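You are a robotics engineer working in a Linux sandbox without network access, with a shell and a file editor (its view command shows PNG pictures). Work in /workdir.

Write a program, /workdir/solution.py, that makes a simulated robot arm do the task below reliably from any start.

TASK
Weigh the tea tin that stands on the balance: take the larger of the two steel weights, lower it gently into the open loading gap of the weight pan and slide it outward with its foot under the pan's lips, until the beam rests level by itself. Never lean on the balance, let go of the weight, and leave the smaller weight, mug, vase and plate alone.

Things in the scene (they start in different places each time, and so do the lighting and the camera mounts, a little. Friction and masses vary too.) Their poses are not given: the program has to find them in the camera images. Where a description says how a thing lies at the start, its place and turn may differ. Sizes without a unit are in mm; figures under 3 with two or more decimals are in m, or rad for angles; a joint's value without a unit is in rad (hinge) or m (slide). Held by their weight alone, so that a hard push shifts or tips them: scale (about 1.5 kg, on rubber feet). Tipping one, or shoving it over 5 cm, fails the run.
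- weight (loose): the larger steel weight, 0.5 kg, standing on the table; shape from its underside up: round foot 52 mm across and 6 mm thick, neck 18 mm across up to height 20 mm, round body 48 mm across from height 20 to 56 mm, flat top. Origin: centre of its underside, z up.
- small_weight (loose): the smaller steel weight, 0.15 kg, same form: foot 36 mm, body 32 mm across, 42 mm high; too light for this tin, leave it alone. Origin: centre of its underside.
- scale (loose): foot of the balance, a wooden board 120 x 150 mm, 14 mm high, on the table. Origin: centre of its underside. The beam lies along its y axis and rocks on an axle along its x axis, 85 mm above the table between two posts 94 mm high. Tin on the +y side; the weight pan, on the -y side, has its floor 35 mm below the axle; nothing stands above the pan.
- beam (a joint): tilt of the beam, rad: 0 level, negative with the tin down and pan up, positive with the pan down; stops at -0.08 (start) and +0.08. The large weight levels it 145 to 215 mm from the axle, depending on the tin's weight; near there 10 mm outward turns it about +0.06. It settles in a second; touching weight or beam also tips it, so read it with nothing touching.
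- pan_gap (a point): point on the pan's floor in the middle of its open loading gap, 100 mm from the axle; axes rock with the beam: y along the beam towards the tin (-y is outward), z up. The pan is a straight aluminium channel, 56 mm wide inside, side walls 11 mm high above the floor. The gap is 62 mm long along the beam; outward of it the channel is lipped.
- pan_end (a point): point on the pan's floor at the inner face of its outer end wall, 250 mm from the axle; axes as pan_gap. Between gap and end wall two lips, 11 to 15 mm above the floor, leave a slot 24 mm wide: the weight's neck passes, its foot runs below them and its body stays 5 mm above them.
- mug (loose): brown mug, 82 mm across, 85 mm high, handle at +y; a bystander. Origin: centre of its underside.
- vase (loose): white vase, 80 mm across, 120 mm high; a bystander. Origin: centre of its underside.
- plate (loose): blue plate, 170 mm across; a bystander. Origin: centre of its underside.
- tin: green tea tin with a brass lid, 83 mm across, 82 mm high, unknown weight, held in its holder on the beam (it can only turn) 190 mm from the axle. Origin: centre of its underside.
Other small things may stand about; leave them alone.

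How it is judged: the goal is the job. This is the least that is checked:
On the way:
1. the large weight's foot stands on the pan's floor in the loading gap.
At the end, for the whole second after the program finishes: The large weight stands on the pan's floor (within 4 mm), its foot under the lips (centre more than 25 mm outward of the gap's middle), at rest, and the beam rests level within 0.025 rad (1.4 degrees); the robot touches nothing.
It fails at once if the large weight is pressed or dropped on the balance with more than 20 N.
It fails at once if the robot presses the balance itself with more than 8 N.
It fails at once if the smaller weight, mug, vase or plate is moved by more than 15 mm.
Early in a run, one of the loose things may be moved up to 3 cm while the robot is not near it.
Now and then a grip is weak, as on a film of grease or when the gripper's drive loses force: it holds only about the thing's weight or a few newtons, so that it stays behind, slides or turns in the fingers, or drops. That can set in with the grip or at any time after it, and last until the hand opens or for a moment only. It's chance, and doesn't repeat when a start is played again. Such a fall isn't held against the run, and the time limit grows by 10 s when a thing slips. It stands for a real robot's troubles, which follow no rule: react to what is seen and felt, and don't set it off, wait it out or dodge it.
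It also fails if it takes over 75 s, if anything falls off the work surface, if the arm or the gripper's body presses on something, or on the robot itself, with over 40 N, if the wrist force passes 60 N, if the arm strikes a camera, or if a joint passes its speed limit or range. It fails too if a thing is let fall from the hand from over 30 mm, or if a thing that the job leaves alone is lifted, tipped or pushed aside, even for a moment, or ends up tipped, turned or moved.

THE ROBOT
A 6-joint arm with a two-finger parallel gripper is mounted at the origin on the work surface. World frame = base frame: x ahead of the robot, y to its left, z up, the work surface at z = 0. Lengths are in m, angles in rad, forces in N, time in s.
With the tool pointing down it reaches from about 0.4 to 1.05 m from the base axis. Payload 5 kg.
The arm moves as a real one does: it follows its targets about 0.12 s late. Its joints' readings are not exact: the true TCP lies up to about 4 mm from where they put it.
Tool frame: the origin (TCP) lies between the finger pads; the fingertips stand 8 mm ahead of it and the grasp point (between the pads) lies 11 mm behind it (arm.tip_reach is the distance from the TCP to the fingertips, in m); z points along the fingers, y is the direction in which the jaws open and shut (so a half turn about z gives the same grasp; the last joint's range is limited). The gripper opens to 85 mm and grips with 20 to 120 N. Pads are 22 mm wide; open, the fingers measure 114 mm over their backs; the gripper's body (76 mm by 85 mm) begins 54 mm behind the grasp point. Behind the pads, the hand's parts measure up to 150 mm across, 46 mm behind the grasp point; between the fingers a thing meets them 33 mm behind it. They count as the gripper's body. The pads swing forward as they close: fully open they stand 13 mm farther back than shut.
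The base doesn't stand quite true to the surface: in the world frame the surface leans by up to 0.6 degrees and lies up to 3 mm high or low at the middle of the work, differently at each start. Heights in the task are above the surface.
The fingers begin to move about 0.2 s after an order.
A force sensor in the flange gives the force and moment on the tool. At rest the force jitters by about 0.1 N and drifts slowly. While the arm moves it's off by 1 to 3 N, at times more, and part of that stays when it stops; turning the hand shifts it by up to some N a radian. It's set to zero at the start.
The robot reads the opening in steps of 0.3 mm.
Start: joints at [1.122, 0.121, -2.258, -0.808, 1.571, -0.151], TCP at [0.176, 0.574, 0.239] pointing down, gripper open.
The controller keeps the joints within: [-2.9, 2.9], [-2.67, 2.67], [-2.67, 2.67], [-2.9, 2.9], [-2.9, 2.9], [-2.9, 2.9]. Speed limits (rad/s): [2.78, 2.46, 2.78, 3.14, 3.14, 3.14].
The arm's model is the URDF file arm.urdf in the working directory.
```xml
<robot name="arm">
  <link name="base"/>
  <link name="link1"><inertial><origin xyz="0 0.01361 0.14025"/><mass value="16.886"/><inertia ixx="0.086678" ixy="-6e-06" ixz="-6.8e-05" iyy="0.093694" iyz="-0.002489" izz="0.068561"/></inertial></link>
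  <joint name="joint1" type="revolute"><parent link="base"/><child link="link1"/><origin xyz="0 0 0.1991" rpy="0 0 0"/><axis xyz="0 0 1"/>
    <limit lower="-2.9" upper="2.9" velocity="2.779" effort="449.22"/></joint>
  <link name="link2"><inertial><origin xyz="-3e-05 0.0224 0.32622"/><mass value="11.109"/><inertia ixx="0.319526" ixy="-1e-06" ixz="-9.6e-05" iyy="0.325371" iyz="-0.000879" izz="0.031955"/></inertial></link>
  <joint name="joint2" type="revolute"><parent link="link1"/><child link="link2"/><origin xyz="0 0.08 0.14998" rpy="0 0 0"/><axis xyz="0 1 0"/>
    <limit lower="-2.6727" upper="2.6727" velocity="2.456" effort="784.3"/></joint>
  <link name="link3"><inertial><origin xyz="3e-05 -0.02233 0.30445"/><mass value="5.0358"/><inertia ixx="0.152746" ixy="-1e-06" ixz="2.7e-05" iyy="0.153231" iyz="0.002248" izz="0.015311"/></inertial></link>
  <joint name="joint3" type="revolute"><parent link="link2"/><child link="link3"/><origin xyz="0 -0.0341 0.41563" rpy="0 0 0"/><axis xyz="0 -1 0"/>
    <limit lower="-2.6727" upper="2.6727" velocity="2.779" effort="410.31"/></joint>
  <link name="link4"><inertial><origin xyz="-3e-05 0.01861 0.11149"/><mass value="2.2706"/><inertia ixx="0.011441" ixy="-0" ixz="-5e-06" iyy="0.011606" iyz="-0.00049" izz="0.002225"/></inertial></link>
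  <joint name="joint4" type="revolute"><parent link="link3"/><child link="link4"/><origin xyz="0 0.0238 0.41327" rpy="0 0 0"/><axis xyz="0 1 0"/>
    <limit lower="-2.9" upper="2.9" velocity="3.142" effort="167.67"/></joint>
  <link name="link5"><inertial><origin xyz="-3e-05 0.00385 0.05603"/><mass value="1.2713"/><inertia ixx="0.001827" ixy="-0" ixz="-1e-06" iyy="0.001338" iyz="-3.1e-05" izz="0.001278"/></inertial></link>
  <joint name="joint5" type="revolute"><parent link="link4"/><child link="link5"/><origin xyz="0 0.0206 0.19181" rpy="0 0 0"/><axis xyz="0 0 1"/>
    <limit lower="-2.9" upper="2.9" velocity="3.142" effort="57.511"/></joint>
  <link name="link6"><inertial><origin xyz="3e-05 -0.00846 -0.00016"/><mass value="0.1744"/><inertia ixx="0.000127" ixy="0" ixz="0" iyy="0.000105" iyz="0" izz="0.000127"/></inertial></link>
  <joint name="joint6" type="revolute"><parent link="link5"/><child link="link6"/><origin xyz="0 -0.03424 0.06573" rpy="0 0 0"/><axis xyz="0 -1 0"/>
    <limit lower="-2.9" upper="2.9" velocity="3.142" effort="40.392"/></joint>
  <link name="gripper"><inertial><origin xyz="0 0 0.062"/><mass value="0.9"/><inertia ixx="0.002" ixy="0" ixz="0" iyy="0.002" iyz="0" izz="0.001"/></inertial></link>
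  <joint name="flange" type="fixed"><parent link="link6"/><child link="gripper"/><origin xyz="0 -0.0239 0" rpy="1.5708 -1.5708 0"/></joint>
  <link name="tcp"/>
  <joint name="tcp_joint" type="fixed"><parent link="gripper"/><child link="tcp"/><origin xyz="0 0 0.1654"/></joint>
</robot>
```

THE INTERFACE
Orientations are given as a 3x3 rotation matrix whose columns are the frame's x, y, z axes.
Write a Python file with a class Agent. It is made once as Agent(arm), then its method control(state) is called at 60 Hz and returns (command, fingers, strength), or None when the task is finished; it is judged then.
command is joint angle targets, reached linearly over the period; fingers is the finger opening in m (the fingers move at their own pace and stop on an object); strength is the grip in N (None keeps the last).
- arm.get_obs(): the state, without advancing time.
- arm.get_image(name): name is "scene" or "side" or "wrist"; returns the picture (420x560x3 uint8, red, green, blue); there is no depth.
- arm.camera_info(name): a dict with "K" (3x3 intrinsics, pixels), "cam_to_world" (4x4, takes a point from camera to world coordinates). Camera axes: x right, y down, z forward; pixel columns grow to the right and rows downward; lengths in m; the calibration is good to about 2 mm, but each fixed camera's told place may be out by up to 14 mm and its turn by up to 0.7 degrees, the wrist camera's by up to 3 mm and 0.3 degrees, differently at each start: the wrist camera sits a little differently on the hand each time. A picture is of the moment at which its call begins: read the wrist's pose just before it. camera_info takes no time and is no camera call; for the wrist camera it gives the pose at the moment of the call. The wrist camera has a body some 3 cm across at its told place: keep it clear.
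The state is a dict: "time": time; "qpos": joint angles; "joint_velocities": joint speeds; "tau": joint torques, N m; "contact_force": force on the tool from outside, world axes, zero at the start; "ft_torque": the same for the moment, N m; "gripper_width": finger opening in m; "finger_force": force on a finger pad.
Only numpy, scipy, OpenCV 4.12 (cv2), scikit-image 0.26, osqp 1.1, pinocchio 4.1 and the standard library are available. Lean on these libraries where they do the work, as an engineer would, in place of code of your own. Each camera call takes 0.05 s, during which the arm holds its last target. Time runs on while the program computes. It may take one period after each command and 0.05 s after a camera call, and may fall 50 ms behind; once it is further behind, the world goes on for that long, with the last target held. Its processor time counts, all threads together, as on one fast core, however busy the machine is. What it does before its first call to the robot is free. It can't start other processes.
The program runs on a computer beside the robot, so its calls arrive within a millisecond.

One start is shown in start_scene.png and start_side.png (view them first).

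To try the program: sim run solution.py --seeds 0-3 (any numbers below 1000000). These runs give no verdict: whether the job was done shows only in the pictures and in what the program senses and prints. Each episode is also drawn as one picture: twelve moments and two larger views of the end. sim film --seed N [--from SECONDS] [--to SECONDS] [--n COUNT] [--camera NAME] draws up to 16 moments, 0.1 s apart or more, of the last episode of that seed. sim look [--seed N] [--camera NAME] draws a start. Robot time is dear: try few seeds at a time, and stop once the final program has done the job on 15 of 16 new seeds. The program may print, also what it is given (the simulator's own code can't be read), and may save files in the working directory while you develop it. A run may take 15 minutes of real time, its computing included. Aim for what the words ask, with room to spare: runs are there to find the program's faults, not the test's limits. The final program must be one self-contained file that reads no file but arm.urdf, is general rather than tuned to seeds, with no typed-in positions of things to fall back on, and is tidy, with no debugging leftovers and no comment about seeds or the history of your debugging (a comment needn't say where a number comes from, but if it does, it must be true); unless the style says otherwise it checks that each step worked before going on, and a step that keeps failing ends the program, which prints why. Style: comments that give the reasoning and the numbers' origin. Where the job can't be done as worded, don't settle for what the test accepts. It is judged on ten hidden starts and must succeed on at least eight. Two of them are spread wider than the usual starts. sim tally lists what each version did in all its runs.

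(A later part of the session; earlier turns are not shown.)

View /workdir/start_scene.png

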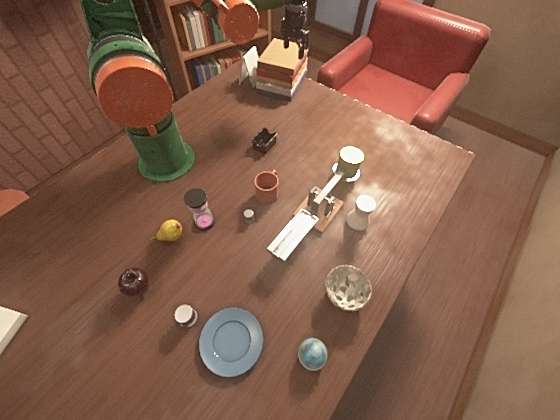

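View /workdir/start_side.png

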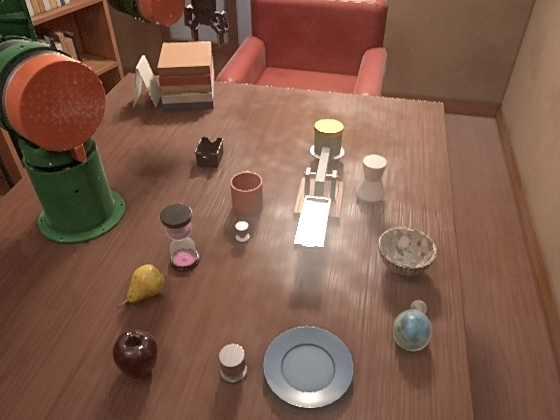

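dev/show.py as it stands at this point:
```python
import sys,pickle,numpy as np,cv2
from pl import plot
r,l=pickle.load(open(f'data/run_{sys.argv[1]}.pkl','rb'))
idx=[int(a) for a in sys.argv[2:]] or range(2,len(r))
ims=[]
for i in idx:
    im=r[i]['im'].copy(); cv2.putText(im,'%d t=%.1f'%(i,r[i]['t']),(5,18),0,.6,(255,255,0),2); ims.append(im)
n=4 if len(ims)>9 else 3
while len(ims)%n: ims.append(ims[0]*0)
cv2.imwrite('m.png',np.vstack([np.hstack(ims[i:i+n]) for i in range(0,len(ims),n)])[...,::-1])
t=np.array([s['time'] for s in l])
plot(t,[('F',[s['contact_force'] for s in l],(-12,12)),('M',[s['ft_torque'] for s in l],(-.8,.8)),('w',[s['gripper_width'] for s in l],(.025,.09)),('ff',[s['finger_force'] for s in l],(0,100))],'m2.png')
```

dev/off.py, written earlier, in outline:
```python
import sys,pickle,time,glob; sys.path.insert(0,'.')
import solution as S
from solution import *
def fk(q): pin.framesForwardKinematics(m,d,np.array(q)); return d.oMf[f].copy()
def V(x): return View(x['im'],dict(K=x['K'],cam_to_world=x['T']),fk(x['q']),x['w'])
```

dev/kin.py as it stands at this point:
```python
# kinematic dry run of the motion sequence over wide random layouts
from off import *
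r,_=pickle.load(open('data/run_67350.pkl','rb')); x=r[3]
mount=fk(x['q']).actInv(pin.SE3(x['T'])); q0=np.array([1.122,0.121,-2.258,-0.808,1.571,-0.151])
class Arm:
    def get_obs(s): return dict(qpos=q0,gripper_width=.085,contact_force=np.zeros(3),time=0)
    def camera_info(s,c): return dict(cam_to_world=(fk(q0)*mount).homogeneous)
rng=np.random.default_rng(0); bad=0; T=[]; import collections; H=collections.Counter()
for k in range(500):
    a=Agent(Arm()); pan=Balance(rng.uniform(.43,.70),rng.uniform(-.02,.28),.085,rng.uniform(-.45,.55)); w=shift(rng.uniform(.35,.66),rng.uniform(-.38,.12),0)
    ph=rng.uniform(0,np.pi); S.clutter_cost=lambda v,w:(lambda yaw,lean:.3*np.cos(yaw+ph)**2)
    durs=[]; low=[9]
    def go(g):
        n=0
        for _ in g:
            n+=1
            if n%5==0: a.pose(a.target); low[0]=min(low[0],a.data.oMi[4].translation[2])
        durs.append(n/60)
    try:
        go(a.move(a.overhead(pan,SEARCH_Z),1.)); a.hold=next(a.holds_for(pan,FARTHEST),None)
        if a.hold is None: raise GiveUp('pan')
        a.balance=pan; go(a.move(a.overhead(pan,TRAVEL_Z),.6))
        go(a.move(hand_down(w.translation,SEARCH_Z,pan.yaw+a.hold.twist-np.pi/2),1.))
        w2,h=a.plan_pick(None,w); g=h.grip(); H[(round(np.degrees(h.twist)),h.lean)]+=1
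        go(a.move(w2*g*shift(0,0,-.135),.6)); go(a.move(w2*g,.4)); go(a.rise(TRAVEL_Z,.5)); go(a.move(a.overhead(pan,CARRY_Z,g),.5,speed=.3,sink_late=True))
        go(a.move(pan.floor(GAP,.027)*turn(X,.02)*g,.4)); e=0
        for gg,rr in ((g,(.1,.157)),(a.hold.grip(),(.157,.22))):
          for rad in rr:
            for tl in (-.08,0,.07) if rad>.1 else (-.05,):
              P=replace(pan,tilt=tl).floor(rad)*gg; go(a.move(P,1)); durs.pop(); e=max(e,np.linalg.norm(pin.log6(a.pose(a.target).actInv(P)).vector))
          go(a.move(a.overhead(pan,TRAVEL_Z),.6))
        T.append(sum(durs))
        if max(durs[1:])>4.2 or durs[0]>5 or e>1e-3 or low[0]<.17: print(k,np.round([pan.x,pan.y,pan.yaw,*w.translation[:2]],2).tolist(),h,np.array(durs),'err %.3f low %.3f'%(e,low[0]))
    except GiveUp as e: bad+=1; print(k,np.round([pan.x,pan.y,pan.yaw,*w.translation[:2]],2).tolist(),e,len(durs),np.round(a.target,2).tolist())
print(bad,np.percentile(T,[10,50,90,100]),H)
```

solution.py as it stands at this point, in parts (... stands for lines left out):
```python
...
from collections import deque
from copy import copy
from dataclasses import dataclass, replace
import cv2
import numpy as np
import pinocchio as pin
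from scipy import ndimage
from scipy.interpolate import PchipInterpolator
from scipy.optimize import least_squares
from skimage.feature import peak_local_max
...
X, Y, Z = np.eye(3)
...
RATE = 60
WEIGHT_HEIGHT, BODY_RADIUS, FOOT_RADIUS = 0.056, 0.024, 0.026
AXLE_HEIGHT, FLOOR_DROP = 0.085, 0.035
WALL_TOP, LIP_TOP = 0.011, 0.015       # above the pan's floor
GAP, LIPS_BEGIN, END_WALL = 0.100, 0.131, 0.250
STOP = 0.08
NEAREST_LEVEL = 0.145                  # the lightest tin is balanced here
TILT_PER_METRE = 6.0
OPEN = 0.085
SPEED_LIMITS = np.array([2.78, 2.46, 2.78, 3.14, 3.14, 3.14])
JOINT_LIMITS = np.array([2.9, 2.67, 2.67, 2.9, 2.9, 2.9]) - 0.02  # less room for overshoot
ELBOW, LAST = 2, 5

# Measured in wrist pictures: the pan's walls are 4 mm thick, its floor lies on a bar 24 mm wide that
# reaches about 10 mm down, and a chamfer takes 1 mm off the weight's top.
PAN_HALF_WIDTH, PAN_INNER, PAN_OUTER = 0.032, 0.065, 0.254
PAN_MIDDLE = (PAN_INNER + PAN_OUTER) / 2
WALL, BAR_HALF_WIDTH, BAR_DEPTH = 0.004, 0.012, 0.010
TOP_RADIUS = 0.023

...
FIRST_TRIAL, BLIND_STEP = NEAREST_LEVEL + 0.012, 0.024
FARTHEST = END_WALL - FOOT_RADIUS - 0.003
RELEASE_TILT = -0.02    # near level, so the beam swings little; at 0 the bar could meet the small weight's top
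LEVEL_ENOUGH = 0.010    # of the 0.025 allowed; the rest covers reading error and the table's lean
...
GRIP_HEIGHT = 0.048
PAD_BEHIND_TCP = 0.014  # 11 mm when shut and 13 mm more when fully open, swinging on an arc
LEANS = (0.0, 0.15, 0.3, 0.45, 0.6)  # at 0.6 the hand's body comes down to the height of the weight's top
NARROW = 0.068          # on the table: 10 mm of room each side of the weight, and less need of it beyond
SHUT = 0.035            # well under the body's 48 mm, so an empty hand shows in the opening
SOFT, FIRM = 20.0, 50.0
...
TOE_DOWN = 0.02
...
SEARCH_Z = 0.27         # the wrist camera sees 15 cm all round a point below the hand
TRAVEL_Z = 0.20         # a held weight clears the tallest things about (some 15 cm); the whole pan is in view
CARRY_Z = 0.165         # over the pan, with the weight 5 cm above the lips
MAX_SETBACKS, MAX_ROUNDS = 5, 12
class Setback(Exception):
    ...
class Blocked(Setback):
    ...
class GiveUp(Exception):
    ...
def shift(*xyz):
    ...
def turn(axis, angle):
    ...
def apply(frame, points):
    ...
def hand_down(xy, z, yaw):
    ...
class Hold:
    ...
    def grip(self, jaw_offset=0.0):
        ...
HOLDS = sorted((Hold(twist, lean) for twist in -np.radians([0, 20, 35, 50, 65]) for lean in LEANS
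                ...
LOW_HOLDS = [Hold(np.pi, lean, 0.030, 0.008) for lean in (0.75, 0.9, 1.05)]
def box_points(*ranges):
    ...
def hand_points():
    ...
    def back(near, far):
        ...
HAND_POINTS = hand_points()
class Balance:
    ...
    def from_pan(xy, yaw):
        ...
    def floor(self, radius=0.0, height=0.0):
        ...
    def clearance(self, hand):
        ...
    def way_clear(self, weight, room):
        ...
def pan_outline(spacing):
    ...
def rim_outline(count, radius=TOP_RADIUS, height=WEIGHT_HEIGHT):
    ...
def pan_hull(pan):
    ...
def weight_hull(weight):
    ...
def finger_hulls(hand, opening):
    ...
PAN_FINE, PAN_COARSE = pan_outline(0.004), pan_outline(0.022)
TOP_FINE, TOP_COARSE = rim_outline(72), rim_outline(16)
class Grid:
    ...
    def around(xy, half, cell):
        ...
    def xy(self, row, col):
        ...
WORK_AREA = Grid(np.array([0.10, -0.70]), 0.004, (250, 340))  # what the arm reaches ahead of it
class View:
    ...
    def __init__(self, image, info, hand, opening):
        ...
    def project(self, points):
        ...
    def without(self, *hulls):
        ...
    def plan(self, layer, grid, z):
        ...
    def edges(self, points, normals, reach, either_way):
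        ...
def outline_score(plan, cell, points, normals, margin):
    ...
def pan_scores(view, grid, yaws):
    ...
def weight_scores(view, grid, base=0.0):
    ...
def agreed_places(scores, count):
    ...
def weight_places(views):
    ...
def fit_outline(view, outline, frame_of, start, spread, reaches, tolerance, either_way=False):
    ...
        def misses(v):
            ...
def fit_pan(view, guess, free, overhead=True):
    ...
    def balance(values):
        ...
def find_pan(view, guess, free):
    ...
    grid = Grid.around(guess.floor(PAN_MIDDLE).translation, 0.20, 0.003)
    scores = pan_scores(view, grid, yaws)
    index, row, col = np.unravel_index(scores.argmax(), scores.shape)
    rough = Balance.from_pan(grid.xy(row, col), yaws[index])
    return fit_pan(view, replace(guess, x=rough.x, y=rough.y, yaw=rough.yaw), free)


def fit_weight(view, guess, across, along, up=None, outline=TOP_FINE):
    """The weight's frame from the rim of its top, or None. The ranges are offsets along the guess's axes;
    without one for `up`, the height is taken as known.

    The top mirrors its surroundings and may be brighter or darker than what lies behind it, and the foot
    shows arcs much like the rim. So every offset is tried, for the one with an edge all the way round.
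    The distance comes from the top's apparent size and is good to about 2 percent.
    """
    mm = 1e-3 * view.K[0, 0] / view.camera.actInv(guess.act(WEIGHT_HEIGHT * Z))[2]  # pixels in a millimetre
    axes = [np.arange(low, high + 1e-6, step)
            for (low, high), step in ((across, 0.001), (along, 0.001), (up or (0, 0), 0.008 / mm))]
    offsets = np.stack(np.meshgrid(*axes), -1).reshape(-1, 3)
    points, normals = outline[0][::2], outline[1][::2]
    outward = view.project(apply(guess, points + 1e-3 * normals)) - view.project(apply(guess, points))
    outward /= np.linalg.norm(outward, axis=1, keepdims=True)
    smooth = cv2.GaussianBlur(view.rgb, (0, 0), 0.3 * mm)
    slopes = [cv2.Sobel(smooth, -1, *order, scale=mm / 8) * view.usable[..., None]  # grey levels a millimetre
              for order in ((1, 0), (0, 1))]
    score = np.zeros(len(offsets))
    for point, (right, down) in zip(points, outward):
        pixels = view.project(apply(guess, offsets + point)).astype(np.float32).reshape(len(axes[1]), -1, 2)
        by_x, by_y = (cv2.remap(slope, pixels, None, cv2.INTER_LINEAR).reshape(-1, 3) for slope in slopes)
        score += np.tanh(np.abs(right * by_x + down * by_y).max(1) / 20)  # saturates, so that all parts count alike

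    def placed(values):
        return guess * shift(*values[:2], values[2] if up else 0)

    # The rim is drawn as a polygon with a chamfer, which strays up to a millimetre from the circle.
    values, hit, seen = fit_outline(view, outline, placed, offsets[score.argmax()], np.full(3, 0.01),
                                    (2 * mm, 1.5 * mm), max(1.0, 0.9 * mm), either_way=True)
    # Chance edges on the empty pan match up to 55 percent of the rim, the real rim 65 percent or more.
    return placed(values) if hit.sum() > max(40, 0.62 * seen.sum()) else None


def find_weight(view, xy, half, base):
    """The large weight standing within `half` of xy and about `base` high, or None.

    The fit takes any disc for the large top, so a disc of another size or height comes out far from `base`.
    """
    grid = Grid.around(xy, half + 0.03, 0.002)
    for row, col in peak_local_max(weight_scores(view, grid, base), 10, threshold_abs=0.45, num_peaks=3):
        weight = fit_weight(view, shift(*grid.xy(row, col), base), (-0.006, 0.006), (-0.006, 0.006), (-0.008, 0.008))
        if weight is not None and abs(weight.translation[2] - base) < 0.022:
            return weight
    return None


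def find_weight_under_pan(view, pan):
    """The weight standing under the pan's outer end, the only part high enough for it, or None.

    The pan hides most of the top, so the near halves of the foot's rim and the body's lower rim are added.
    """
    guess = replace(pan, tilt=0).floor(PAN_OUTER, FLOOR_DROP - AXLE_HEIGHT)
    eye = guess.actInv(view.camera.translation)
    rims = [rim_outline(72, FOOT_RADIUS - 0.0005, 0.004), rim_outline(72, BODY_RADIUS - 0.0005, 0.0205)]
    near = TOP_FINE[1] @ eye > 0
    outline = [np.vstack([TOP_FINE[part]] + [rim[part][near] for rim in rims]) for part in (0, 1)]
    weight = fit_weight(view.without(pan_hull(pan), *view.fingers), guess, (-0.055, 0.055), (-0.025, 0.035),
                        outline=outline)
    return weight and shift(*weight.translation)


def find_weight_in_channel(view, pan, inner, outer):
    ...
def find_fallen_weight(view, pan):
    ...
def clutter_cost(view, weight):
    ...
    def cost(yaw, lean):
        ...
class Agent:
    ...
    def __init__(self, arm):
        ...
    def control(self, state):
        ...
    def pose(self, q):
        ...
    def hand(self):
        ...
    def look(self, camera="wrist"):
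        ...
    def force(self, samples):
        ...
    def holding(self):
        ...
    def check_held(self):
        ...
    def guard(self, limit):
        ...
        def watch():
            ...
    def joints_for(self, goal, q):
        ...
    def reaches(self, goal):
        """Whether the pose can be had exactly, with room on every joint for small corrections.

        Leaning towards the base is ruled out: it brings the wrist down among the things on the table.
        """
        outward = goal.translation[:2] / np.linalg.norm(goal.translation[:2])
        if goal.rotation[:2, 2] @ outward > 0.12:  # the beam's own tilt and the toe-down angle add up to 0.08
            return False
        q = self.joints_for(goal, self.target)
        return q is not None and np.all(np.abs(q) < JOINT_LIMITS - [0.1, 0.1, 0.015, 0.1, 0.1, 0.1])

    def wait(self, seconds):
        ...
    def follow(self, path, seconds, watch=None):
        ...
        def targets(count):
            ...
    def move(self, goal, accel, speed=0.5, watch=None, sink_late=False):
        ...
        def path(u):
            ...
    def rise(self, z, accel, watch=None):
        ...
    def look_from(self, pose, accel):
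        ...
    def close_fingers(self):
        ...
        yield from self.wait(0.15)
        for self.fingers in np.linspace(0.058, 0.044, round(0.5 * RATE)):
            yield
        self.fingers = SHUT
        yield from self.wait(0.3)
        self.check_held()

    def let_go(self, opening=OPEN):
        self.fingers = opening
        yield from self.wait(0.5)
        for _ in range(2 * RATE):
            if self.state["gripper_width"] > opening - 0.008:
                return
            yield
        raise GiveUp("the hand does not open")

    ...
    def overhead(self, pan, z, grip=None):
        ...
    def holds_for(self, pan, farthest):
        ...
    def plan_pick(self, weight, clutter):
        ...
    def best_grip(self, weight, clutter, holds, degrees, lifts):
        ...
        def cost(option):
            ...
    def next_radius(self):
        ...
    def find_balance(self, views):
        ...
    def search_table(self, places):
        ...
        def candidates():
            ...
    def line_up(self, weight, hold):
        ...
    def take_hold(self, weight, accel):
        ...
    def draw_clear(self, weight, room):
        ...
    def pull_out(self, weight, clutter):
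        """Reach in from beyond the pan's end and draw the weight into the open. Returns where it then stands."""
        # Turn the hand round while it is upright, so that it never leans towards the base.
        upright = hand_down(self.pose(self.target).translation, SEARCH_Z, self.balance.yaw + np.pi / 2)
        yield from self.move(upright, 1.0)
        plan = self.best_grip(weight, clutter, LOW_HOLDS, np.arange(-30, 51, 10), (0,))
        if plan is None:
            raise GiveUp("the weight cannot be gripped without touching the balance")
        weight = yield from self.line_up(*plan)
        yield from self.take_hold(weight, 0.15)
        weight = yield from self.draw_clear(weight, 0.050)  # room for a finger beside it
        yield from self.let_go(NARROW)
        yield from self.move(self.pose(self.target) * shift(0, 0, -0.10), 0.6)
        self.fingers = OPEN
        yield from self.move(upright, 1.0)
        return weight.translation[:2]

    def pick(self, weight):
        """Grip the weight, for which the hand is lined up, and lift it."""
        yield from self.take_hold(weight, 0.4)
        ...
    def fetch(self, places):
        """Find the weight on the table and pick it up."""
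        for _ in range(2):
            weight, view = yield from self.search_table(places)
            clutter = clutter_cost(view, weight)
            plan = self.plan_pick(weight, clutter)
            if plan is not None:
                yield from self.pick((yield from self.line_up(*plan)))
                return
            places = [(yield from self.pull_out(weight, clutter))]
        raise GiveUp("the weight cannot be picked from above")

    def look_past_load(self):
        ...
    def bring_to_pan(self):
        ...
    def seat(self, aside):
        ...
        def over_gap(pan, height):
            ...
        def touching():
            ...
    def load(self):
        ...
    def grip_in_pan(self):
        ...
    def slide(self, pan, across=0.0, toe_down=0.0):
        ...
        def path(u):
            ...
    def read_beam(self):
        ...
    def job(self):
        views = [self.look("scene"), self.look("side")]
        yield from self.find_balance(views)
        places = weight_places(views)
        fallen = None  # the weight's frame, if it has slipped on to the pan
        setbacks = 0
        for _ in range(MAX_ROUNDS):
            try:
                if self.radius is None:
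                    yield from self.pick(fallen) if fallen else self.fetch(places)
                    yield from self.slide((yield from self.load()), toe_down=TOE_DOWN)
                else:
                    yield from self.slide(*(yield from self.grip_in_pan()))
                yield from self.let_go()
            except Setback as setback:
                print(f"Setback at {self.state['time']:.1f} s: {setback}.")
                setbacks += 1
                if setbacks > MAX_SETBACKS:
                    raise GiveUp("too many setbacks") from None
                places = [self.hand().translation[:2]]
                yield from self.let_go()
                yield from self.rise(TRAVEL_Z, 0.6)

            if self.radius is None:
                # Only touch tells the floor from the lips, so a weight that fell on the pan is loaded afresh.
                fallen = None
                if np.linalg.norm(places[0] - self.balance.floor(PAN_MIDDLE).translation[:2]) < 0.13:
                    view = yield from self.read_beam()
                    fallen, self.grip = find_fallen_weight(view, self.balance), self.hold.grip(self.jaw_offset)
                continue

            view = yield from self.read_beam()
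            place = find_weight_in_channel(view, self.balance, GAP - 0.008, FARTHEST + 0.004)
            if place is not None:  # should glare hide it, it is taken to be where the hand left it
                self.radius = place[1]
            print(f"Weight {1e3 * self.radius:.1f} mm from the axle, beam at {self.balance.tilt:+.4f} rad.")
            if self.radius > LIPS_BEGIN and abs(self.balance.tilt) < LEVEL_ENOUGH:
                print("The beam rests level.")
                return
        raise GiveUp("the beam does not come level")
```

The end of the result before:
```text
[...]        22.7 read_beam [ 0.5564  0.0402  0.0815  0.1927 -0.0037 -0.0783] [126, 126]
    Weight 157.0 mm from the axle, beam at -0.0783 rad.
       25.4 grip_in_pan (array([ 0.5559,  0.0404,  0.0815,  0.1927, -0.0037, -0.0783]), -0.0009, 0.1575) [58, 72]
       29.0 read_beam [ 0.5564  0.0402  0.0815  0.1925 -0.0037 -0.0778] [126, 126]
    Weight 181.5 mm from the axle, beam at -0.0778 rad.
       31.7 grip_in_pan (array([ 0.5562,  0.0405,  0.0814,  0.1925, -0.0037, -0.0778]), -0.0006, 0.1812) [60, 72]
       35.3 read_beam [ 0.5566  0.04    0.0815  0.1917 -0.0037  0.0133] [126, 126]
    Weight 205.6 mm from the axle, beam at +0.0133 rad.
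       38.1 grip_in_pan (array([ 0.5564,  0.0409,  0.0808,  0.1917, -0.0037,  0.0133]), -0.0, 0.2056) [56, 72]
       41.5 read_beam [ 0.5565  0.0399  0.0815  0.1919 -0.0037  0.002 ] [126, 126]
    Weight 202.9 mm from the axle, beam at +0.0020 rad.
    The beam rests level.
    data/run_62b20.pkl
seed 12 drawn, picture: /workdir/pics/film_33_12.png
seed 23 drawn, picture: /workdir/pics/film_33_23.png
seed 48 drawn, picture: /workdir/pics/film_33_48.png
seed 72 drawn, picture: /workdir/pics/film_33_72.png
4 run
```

```bash
cd /workdir; python3 dev/show.py 3c547 5 6 7; cat > dev/idn.py <<'E'
from off import *
np.set_printoptions(precision=2)
for fn in sorted(glob.glob('data/run_*.pkl')):
    r,_=pickle.load(open(fn,'rb')); o=[]
    for i,x in enumerate(r):
        if x['cam']!='wrist' or x['w']<.06 or x['t']>(45 if '3c547' in fn or '214aa' in fn else 11): continue
        v=V(x); a=v.camera; c=a.translation-a.rotation[:,2]*(a.translation[2]-.056)/a.rotation[2,2]; g=Grid.around(c,.2,.002); s=weight_scores(v,g)
        for k in peak_local_max(s,10,threshold_abs=.45,num_peaks=3):
            w=fit_weight(v,shift(*g.xy(*k),0),(-.006,.006),(-.006,.006),(-.008,.008))
            if w is None or abs(w.translation[2])>.022: continue
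            P=np.vstack([rim_outline(12,q)[0] for q in (.006,.012,.018)]); px=v.project(apply(w,P)).astype(np.float32)[None]; col=cv2.remap(v.rgb,px,None,1)[0]
            sat=1-col.min(1)/(col.max(1)+1); o.append('%d(%.2f,%.2f,%d) s%.2f h%d sat%.2f'%(i,*w.translation[:2],w.translation[2]*1e3,s[tuple(k)],last[0],np.percentile(sat,75)))
    print(fn[9:14],' | '.join(o))
class Arm:
    def __init__(s,x): s.x=x
    def get_obs(s): return dict(qpos=s.x['q'],gripper_width=.085,contact_force=np.zeros(3),time=0)
    def camera_info(s,c): return dict(K=s.x['K'],cam_to_world=s.x['T'])
r,l=pickle.load(open('data/run_3c547.pkl','rb')); a=Agent(Arm(r[-1])); a.target=l[-1]['cmd']; a.balance=Balance(0.4971,0.2735,0.087,-0.0657,-0.0158)
for h in LOW_HOLDS:
  for sp in range(-30,51,10):
    H=shift(0.4636,0.0378,0.0058)*turn(Z,a.balance.yaw+np.radians(sp))*h.grip(); print(h.lean,sp,a.reaches(H),a.joints_for(H,a.target),round(a.balance.clearance(H)*1e3,1))
E
python3 dev/idn.py
```

View /workdir/m.png

View /workdir/pics/film_33_72.png

```text
00186 4(0.39,-0.28,1) s1.00 h72 sat0.08 | 5(0.39,-0.28,0) s1.00 h72 sat0.08
20261 4(0.45,0.02,4) s0.98 h70 sat0.09 | 5(0.45,0.02,1) s1.00 h69 sat0.09
214aa 4(0.51,0.04,3) s1.00 h71 sat0.06 | 5(0.51,0.04,1) s1.00 h71 sat0.06
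3c547 5(0.34,-0.10,6) s0.61 h47 sat0.28 | 6(0.33,-0.10,2) s0.67 h49 sat0.26 | 8(0.34,-0.10,4) s0.59 h48 sat0.29 | 11(0.34,-0.10,9) s0.59 h54 sat0.29 | 12(0.33,-0.10,1) s0.64 h46 sat0.26 | 14(0.34,-0.10,7) s0.62 h45 sat0.29 | 15(0.33,-0.10,3) s0.66 h48 sat0.25 | 17(0.34,-0.10,7) s0.59 h50 sat0.29
62b20 2(0.52,-0.11,2) s1.00 h72 sat0.07 | 3(0.52,-0.11,0) s1.00 h72 sat0.08 | 4(0.51,-0.11,2) s1.00 h72 sat0.07 | 5(0.51,-0.11,1) s0.98 h71 sat0.07
67350 2(0.40,-0.12,8) s1.00 h72 sat0.08 | 3(0.40,-0.12,6) s1.00 h72 sat0.09 | 4(0.39,-0.12,6) s0.99 h72 sat0.08 | 5(0.40,-0.12,4) s1.00 h72 sat0.08
6a329 4(0.44,-0.36,3) s1.00 h71 sat0.05 | 5(0.44,-0.36,0) s0.94 h71 sat0.05
6bdf0 2(0.52,-0.01,3) s1.00 h72 sat0.09 | 3(0.52,-0.00,1) s1.00 h72 sat0.09 | 4(0.52,-0.00,3) s1.00 h70 sat0.09 | 5(0.52,-0.00,0) s1.00 h72 sat0.09
6dd48 4(0.48,-0.13,5) s1.00 h72 sat0.08 | 5(0.48,-0.13,2) s1.00 h72 sat0.08
702c8 4(0.46,0.06,3) s1.00 h72 sat0.07 | 5(0.46,0.07,2) s1.00 h72 sat0.07
7067a 2(0.55,-0.05,6) s0.75 h51 sat0.09 | 5(0.55,-0.05,7) s0.69 h50 sat0.11
7e453 4(0.43,-0.20,4) s0.98 h70 sat0.07 | 5(0.43,-0.20,2) s1.00 h72 sat0.07
bb5c3 
cc416 2(0.49,-0.03,0) s1.00 h72 sat0.11 | 4(0.47,-0.03,1) s1.00 h71 sat0.10 | 5(0.47,-0.03,-1) s1.00 h69 sat0.10
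dac68 4(0.51,-0.38,8) s1.00 h72 sat0.06 | 5(0.51,-0.38,7) s0.91 h72 sat0.06
df89d 4(0.31,-0.35,4) s0.97 h72 sat0.05 | 5(0.31,-0.35,1) s1.00 h69 sat0.05
f8b06 2(0.42,-0.11,5) s1.00 h70 sat0.09 | 3(0.42,-0.10,3) s0.93 h60 sat0.09 | 4(0.41,-0.11,7) s1.00 h71 sat0.08 | 5(0.42,-0.11,3) s1.00 h72 sat0.08
0.75 -30 False [-0.45  1.27 -2.59 -2.41  2.31 -1.39] 0.0
0.75 -20 False [-0.46  1.03 -2.64 -2.06  2.32 -1.63] 0.0
0.75 -10 False [-0.45  0.8  -2.64 -1.67  2.3  -1.85] 0.0
0.75 0 True [-0.43  0.61 -2.59 -1.31  2.26 -2.05] 0.0
0.75 10 True [-0.41  0.5  -2.52 -1.02  2.2  -2.23] 0.0
0.75 20 True [-0.38  0.45 -2.44 -0.8   2.14 -2.39] 0.0
0.75 30 True [-0.35  0.43 -2.36 -0.63  2.06 -2.53] 0.0
0.75 40 True [-0.31  0.43 -2.29 -0.5   1.98 -2.65] 0.0
0.75 50 True [-0.27  0.44 -2.22 -0.4   1.9  -2.77] 0.0
0.9 -30 False [-0.51  1.35 -2.57 -2.44  2.47 -1.45] 0.0
0.9 -20 False [-0.51  1.05 -2.64 -1.99  2.46 -1.73] 0.0
0.9 -10 False [-0.5   0.76 -2.62 -1.5   2.43 -1.97] 0.0
0.9 0 False [-0.48  0.57 -2.55 -1.08  2.37 -2.18] 0.9
0.9 10 True [-0.45  0.48 -2.45 -0.77  2.3  -2.36] 0.0
0.9 20 True [-0.41  0.45 -2.35 -0.55  2.22 -2.5 ] 0.0
0.9 30 True [-0.37  0.46 -2.26 -0.39  2.13 -2.63] 0.0
0.9 40 True [-0.33  0.47 -2.17 -0.27  2.03 -2.74] 0.0
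0.9 50 False [-0.29  0.49 -2.1  -0.18  1.94 -2.83] 0.0
1.05 -30 False [-0.56  1.41 -2.55 -2.43  2.62 -1.52] 2.1
1.05 -20 False [-0.56  1.03 -2.64 -1.85  2.6  -1.85] 2.9
1.05 -10 False [-0.54  0.68 -2.6  -1.24  2.55 -2.13] 4.6
1.05 0 False [-0.51  0.52 -2.49 -0.8   2.47 -2.34] 5.6
1.05 10 True [-0.48  0.48 -2.36 -0.5   2.38 -2.5 ] 0.0
1.05 20 True [-0.44  0.48 -2.24 -0.3   2.28 -2.63] 0.0
1.05 30 True [-0.4   0.51 -2.14 -0.15  2.18 -2.73] 0.0
1.05 40 False [-0.35  0.54 -2.04 -0.04  2.07 -2.82] 0.0
1.05 50 False [-0.3   0.57 -1.96  0.04  1.97 -2.9 ] 0.0
```

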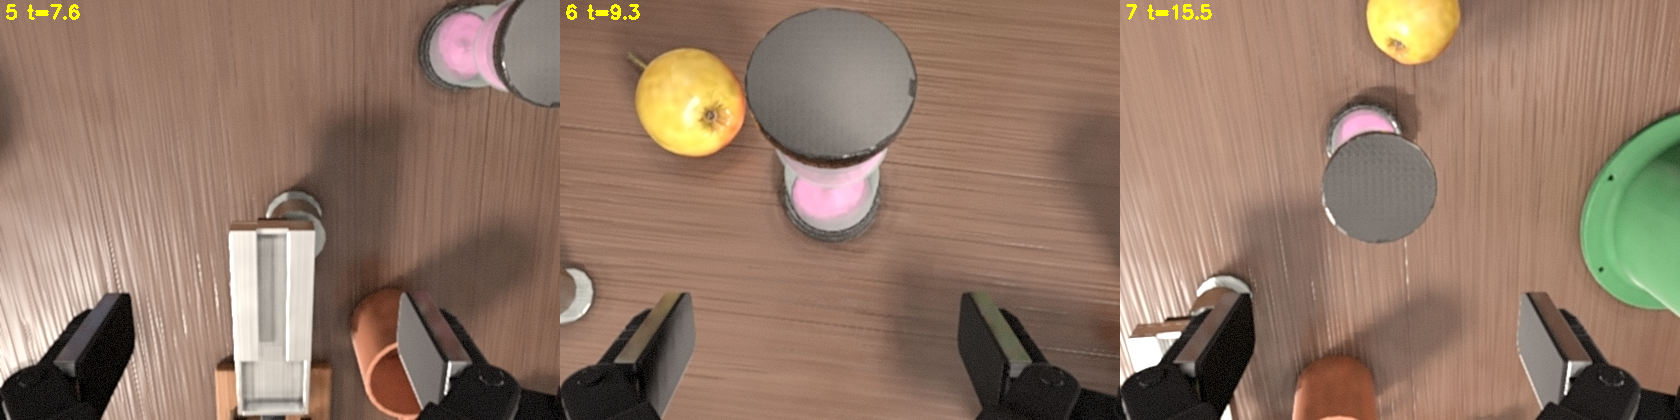

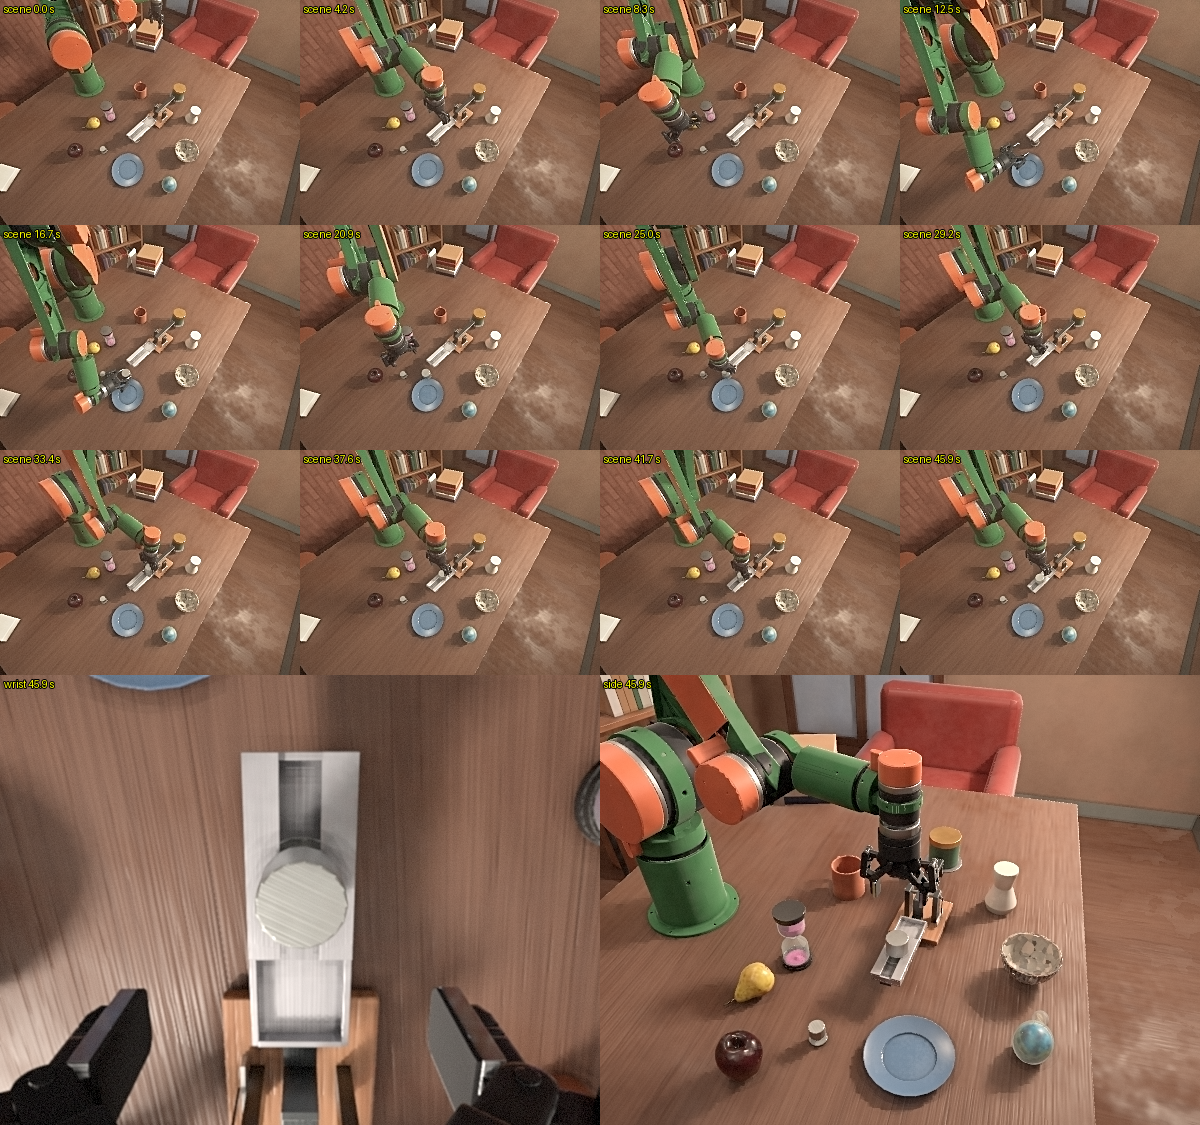

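```bash
cd /workdir; cat dev/ed.py - > dev/edit10.py <<'E'
between('def find_weight(','def find_weight_under_pan','''def find_weight(view, xy, half, base):
    """The large weight standing within `half` of xy and about `base` high, or None.

    The fit takes any disc for the large top, so a disc of another size or height comes out far from `base`.
    Other round things can pass that test; they lack a whole rim or the bare steel's grey.
    """
    grid = Grid.around(xy, half + 0.03, 0.002)
    inside = np.vstack([rim_outline(12, radius)[0] for radius in (0.006, 0.012, 0.018)])
    for row, col in peak_local_max(weight_scores(view, grid, base), 10, threshold_abs=0.55, num_peaks=3):
        weight = fit_weight(view, shift(*grid.xy(row, col), base), (-0.006, 0.006), (-0.006, 0.006), (-0.008, 0.008),
                            least=54)
        if weight is None or abs(weight.translation[2] - base) > 0.022:
            continue
        pixels = view.project(apply(weight, inside)).astype(np.float32)[None]
        colours = cv2.remap(view.rgb, pixels, None, cv2.INTER_LINEAR)[0]
        if np.percentile(1 - colours.min(1) / (colours.max(1) + 1), 75) < 0.19:  # the steel's saturation is 0.1
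            return weight
    return None


''')
rep('up=None, outline=TOP_FINE):','up=None, outline=TOP_FINE, least=40):')
rep('''    without one for `up`, the height is taken as known.
''','''    without one for `up`, the height is taken as known. At `least` so many outline points must match.
''')
rep('hit.sum() > max(40, 0.62','hit.sum() > max(least, 0.62')
rep('''        outward = goal.translation[:2] / np.linalg.norm(goal.translation[:2])
        if goal.rotation[:2, 2] @ outward > 0.12:  # the beam's own tilt and the toe-down angle add up to 0.08
''','''        wrist = goal.act(-WRIST_TO_TCP * Z)[:2]
        if goal.rotation[:2, 2] @ wrist > 0.10 * np.linalg.norm(wrist):  # the beam's own tilt may bring 0.08
''')
rep('''ELBOW, LAST = 2, 5
''','''ELBOW, LAST = 2, 5
WRIST_TO_TCP = 0.189
''')
between('''        weight = yield from self.line_up(*plan)
        yield from self.take_hold(weight, 0.15)''','    def pick(','''        try:
            weight = yield from self.line_up(*plan)
            yield from self.take_hold(weight, 0.15)
            weight = yield from self.draw_clear(weight, 0.045)  # room for a finger beside it
        except Setback as setback:  # the way out is the same either way: back along the fingers, not up
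            print(f"Drawing the weight out failed: {setback}.")
        yield from self.let_go(NARROW)
        yield from self.move(self.pose(self.target) * shift(0, 0, -0.10), 0.6)
        yield from self.move(upright, 1.0)
        return weight.translation[:2]

''')
rep('''        for _ in range(2):
            weight, view''','''        for _ in range(3):
            weight, view''')
rep('''                yield from self.let_go()
                yield from self.rise(TRAVEL_Z, 0.6)''','''                yield from self.let_go(NARROW if self.radius is None else OPEN)
                yield from self.rise(TRAVEL_Z, 0.6)''')
rep('''                yield from self.let_go()
            except''','''                yield from self.let_go(OPEN)
            except''')
rep('def let_go(self, opening=OPEN):','def let_go(self, opening):')
save()
E
python3 dev/edit10.py; sed -i 's/S.clutter_cost=lambda v,w:(lambda yaw,lean:.3\*np.cos(yaw+ph)\*\*2)/cl=lambda yaw,lean:.3*np.cos(yaw+ph)**2/; s/w2,h=a.plan_pick(None,w); /pl=a.plan_pick(w,cl)\n        if pl is None: H[tuple(np.round(pan.floor().actInv(w.translation)[:2]*1e3).tolist())]+=1; continue\n        w2,h=pl; /' dev/kin.py; python3 dev/kin.py
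t(){ (cat solution.py dev/tail.py dev/fault.py; echo "$1") > dev/f.py; echo "== $*"; sim run dev/f.py --seeds $2 | cut -c1-170; }
t "" 12; t "_arm('slide',0.4,3)" 13; t "_arm('seat',1.2,0.3)" 2
t "_f=_A.find_balance
def _g(s,v):
    yield from _f(s,v); s.balance=replace(s.balance,x=s.balance.x+.012,y=s.balance.y+.027,yaw=s.balance.yaw+.05)
_A.find_balance=_g
_arm('pick',2.7,0.04)" 14
```

```text
25 [0.43, 0.09, -0.37, 0.55, -0.24] pan 1 [-0.5, -0.66, -2.65, -0.36, 1.56, 1.44]
101 [0.46, 0.18, -0.44, 0.41, -0.17] pan 1 [-0.24, -0.65, -2.65, -0.37, 1.56, 1.77]
250 [0.44, 0.18, -0.44, 0.37, -0.37] pan 1 [-0.26, -0.72, -2.65, -0.27, 1.55, 1.75]
300 [0.45, 0.15, -0.43, 0.48, -0.17] pan 1 [-0.34, -0.69, -2.65, -0.31, 1.55, 1.67]
301 [0.45, 0.16, -0.45, 0.58, -0.2] pan 1 [-0.31, -0.68, -2.65, -0.32, 1.55, 1.71]
347 [0.43, 0.27, -0.44, 0.51, -0.16] pan 1 [0.0, -0.71, -2.65, -0.28, 1.55, 2.01]
6 [13.1 13.8 14.9 16.5] Counter({(0, 0.0): 233, (0, 0.6): 35, (0, 0.15): 35, (0, 0.45): 21, (-20, 0.3): 17, (-20, 0.6): 15, (-20, 0.45): 14, (0, 0.3): 13, (-20, 0.15): 12, (-35, 0.45): 7, (-35, 0.3): 6, (-50, 0.45): 3, (30.0, -167.0): 1, (-50.0, -181.0): 1, (-19.0, -136.0): 1, (26.0, -209.0): 1, (11.0, -164.0): 1, (-50.0, -126.0): 1, (34.0, -153.0): 1, (3.0, -207.0): 1, (7.0, -263.0): 1, (-1.0, -163.0): 1, (-79.0, 25.0): 1, (-60.0, 32.0): 1, (35.0, -21.0): 1, (-18.0, -125.0): 1, (-22.0, -54.0): 1, (-10.0, -187.0): 1, (-42.0, -233.0): 1, (-34.0, -95.0): 1, (-26.0, -28.0): 1, (-89.0, -267.0): 1, (-13.0, -174.0): 1, (-23.0, -157.0): 1, (-17.0, -92.0): 1, (38.0, -160.0): 1, (-20.0, -194.0): 1, (-29.0, -233.0): 1, (-19.0, -201.0): 1, (-63.0, 22.0): 1, (-37.0, 91.0): 1, (-38.0, -80.0): 1, (-53.0, -200.0): 1, (-18.0, -51.0): 1, (-25.0, -114.0): 1, (11.0, -25.0): 1, (-39.0, -219.0): 1, (9.0, -69.0): 1, (-49.0, -7.0): 1, (54.0, 116.0): 1, (32.0, -265.0): 1, (-3.0, -154.0): 1, (-105.0, -13.0): 1, (-37.0, -41.0): 1, (-17.0, -131.0): 1, (27.0, -232.0): 1, (19.0, -204.0): 1, (-111.0, -225.0): 1, (-22.0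, -74.0): 1, (47.0, -222.0): 1, (6.0, -32.0): 1, (-26.0, -158.0): 1, (49.0, -190.0): 1, (-35.0, 27.0): 1, (-73.0, -131.0): 1, (-90.0, -89.0): 1, (28.0, -63.0): 1, (-64.0, 9.0): 1, (5.0, -165.0): 1, (16.0, -4.0): 1, (-18.0, -268.0): 1, (85.0, -5.0): 1, (-71.0, 51.0): 1, (0.0, -66.0): 1, (-49.0, 7.0): 1, (33.0, -53.0): 1, (9.0, -93.0): 1, (-19.0, 14.0): 1, (-32.0, -54.0): 1, (34.0, -270.0): 1, (9.0, -113.0): 1, (-53.0, -118.0): 1, (-52.0, -56.0): 1, (57.0, -58.0): 1, (20.0, -56.0): 1, (-7.0, -127.0): 1, (-40.0, -5.0): 1, (-43.0, -188.0): 1, (20.0, -13.0): 1, (37.0, -102.0): 1, (-44.0, 12.0): 1, (-20.0, -120.0): 1, (-50.0, -30.0): 1, (-44.0, -216.0): 1, (8.0, -153.0): 1})
==  12
seed 12: ran (59.93 s, 0.59 s of it while the program computed)
  peaks (forces smoothed over 0.04 s; joint_speed as a share of its limit): {'wrist_N': 23.63, 'joint_speed': 0.59}
  printed:
       4.2 find_balance (array([ 0.4972,  0.2735,  0.087 , -0.0661, -0.016 , -0.08  ]), 0, 0.0) [124, 126]
       7.5 search_table (array([0.4637, 0.0378, 0.0058]), array([-0.0179, -0.2286, -0.0686])) [72, 79]
       12.5 line_up (array([0.4603, 0.0368, 0.0058]), -0.17, 1.05, 0.0062) [80, 108]
       19.9 pull_out [ 0.4563 -0.0234] [80, 108]
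       23.3 search_table (array([ 0.4576, -0.0229,  0.0096]), array([-0.0199, -0.2896, -0.0706])) [72, 72]
       24.7 line_up (array([ 0.4563, -0.0215,  0.0059]), -0.52, 0.15, 0.0054) [71, 72]
    Setback at 28.2 s: the weight is not between the fingers.
       30.7 search_table (array([ 0.4527, -0.0218,  0.0098]), array([-0.0249, -0.2889, -0.0703])) [69, 72]
       32.1 line_up (array([ 0.4519, -0.0197,  0.0067]), -0.35, 0.3, 0.0036) [72, 72]
       38.1 bring_to_pan (array([ 0.497 ,  0.2752,  0.087 , -0.066 , -0.016 , -0.08  ]), array([-0.0007, -0.0032,  0.0368])) [66, 66]
       42.4 seat (array([ 0.4965,  0.2752,  0.0854, -0.066 , -0.016 , -0.05  ]), array([-0.0008, -0.0033,  0.0382])) [50, 50]
       46.4 read_beam [ 0.4972  0.2736  0.087  -0.0661 -0.016  -0.0789] [123, 126]
    Weight 156.0 mm from the axle, beam at -0.0789 rad.
       49.2 grip_in_pan (array([ 0.4965,  0.2737,  0.0854, -0.0661, -0.016 , -0.0789]), -0.0, 0.1553) [58, 72]
       52.7 read_beam [ 0.4973  0.2735  0.087  -0.0666 -0.016  -0.0579] [125, 126]
    Weight 179.3 mm from the axle, beam at -0.0579 rad.
       55.4 grip_in_pan (array([ 0.4968,  0.2737,  0.0855, -0.0666, -0.016 , -0.0579]), -0.0001, 0.1794) [53, 72]
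       58.5 read_beam [ 0.4971  0.2736  0.087  -0.0658 -0.016  -0.0001] [119, 126]
    Weight 189.0 mm from the axle, beam at -0.0001 rad.
    The beam rests level.
    data/run_3c547.pkl
seed 12 drawn, picture: /workdir/pics/film_34_12.png
1 run
== _arm('slide',0.4,3) 13
seed 13: ran (53.93 s, 0.32 s of it while the program computed)
  peaks (forces smoothed over 0.04 s; joint_speed as a share of its limit): {'wrist_N': 10.92, 'joint_speed': 0.59}
  printed:
       5.1 find_balance (array([ 0.626 ,  0.0326,  0.0855, -0.0243,  0.0045, -0.08  ]), 0, 0.0) [126, 126]
       6.7 search_table (array([0.4474, 0.0224, 0.0051]), array([-0.1783, -0.0084, -0.0462])) [70, 72]
       8.0 line_up (array([0.4473, 0.0249, 0.002 ]), -0.87, 0.15, 0.0606) [67, 72]
    Setback at 11.5 s: the weight is not between the fingers.
       14.3 search_table (array([0.4411, 0.0242, 0.0053]), array([-0.1846, -0.0068, -0.0459])) [72, 72]
       15.9 line_up (array([0.4415, 0.0273, 0.0017]), -1.22, 0.15, 0.0739) [69, 72]
    Setback at 19.4 s: the weight is not between the fingers.
       22.5 search_table (array([0.4367, 0.0261, 0.0048]), array([-0.1891, -0.0049, -0.0463])) [67, 72]
       23.9 line_up (array([0.4367, 0.0283, 0.0026]), -0.52, 0.3, 0.0517) [72, 72]
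       30.2 bring_to_pan (array([ 0.6255,  0.0329,  0.0855, -0.024 ,  0.0045, -0.08  ]), array([ 0.0006, -0.004 ,  0.036 ])) [67, 67]
       34.4 seat (array([ 0.6251,  0.0329,  0.0858, -0.024 ,  0.0045, -0.05  ]), array([ 0.0006, -0.0041,  0.0356])) [48, 48]
       39.8 read_beam [ 0.626   0.0325  0.0855 -0.0242  0.0045 -0.0805] [102, 126]
    Weight 109.5 mm from the axle, beam at -0.0805 rad.
       42.6 grip_in_pan (array([ 0.6252,  0.0325,  0.0852, -0.0242,  0.0045, -0.0805]), -0.0005, 0.1085) [62, 72]
       46.6 read_beam [ 0.6257  0.0325  0.0855 -0.0245  0.0045  0.0311] [126, 126]
    Weight 157.4 mm from the axle, beam at +0.0311 rad.
       49.5 grip_in_pan (array([ 0.6256,  0.0328,  0.0846, -0.0245,  0.0045,  0.0311]), -0.0008, 0.157) [54, 72]
       52.6 read_beam [ 0.6258  0.0325  0.0855 -0.0247  0.0045  0.0032] [126, 126]
    Weight 152.2 mm from the axle, beam at +0.0032 rad.
    The beam rests level.
    data/run_20261.pkl
seed 13 drawn, picture: /workdir/pics/film_35_13.png
1 run
== _arm('seat',1.2,0.3) 2
seed 2: ran (31.46 s, 0.38 s of it while the program computed)
  peaks (forces smoothed over 0.04 s; joint_speed as a share of its limit): {'wrist_N': 10.99, 'joint_speed': 0.51}
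  printed:
       4.5 find_balance (array([ 0.4645,  0.1921,  0.0849, -0.1114,  0.011 , -0.08  ]), -35, 0.3) [108, 108]
       5.6 search_table (array([ 0.5191, -0.0044,  0.0029]), array([ 0.0762, -0.1831, -0.0599])) [70, 72]
       7.0 line_up (array([ 0.5209, -0.0046,  0.0007]), -0.7, 0.3, 0.0113) [72, 72]
       12.6 bring_to_pan (array([ 0.4637,  0.1923,  0.0849, -0.111 ,  0.011 , -0.08  ]), array([-0.001 , -0.003 ,  0.0379])) [66, 66]
    Loading again: unexpected force [-0.  -0.1  5. ] N.
    Setback at 14.3 s: the weight is not between the fingers.
       16.9 read_beam [ 0.4644  0.1923  0.0849 -0.1108  0.011  -0.0798] [90, 98]
    Giving up: the large weight was not found standing anywhere.
    data/run_6bdf0.pkl
seed 2 drawn, picture: /workdir/pics/film_36_2.png
1 run
== _f=_A.find_balance
def _g(s,v):
    yield from _f(s,v); s.balance=replace(s.balance,x=s.balance.x+.012,y=s.balance.y+.027,yaw=s.balance.yaw+.05)
_A.find_balance=_g
_arm('pick',2.7,0.04) 14
seed 14: ran (25.27 s, 0.23 s of it while the program computed)
  peaks (forces smoothed over 0.04 s; joint_speed as a share of its limit): {'wrist_N': 8.02, 'joint_speed': 0.33}
  printed:
       4.4 find_balance (array([ 0.5037,  0.2039,  0.0847,  0.2749, -0.0086, -0.08  ]), 0, 0.0) [126, 126]
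       5.9 search_table (array([ 0.5117, -0.1723,  0.0041]), array([-0.1325, -0.3721, -0.079 ])) [72, 72]
       7.2 line_up (array([ 0.5111, -0.1719,  0.0025]), 0.0, 0.0, 0.1063) [72, 72]
       15.0 bring_to_pan (array([ 0.5037,  0.2039,  0.0847,  0.2768, -0.0086, -0.08  ]), array([-0.    , -0.002 ,  0.0454])) [70, 70]
       19.9 seat (array([ 0.5021,  0.2035,  0.084 ,  0.2768, -0.0086, -0.05  ]), array([-0.0002, -0.0008,  0.0441])) [46, 46]
       23.9 read_beam [ 0.5034  0.2037  0.0847  0.2758 -0.0086 -0.0086] [125, 126]
    Weight 157.4 mm from the axle, beam at -0.0086 rad.
    The beam rests level.
    data/run_73821.pkl
seed 14 drawn, picture: /workdir/pics/film_37_14.png
1 run
```

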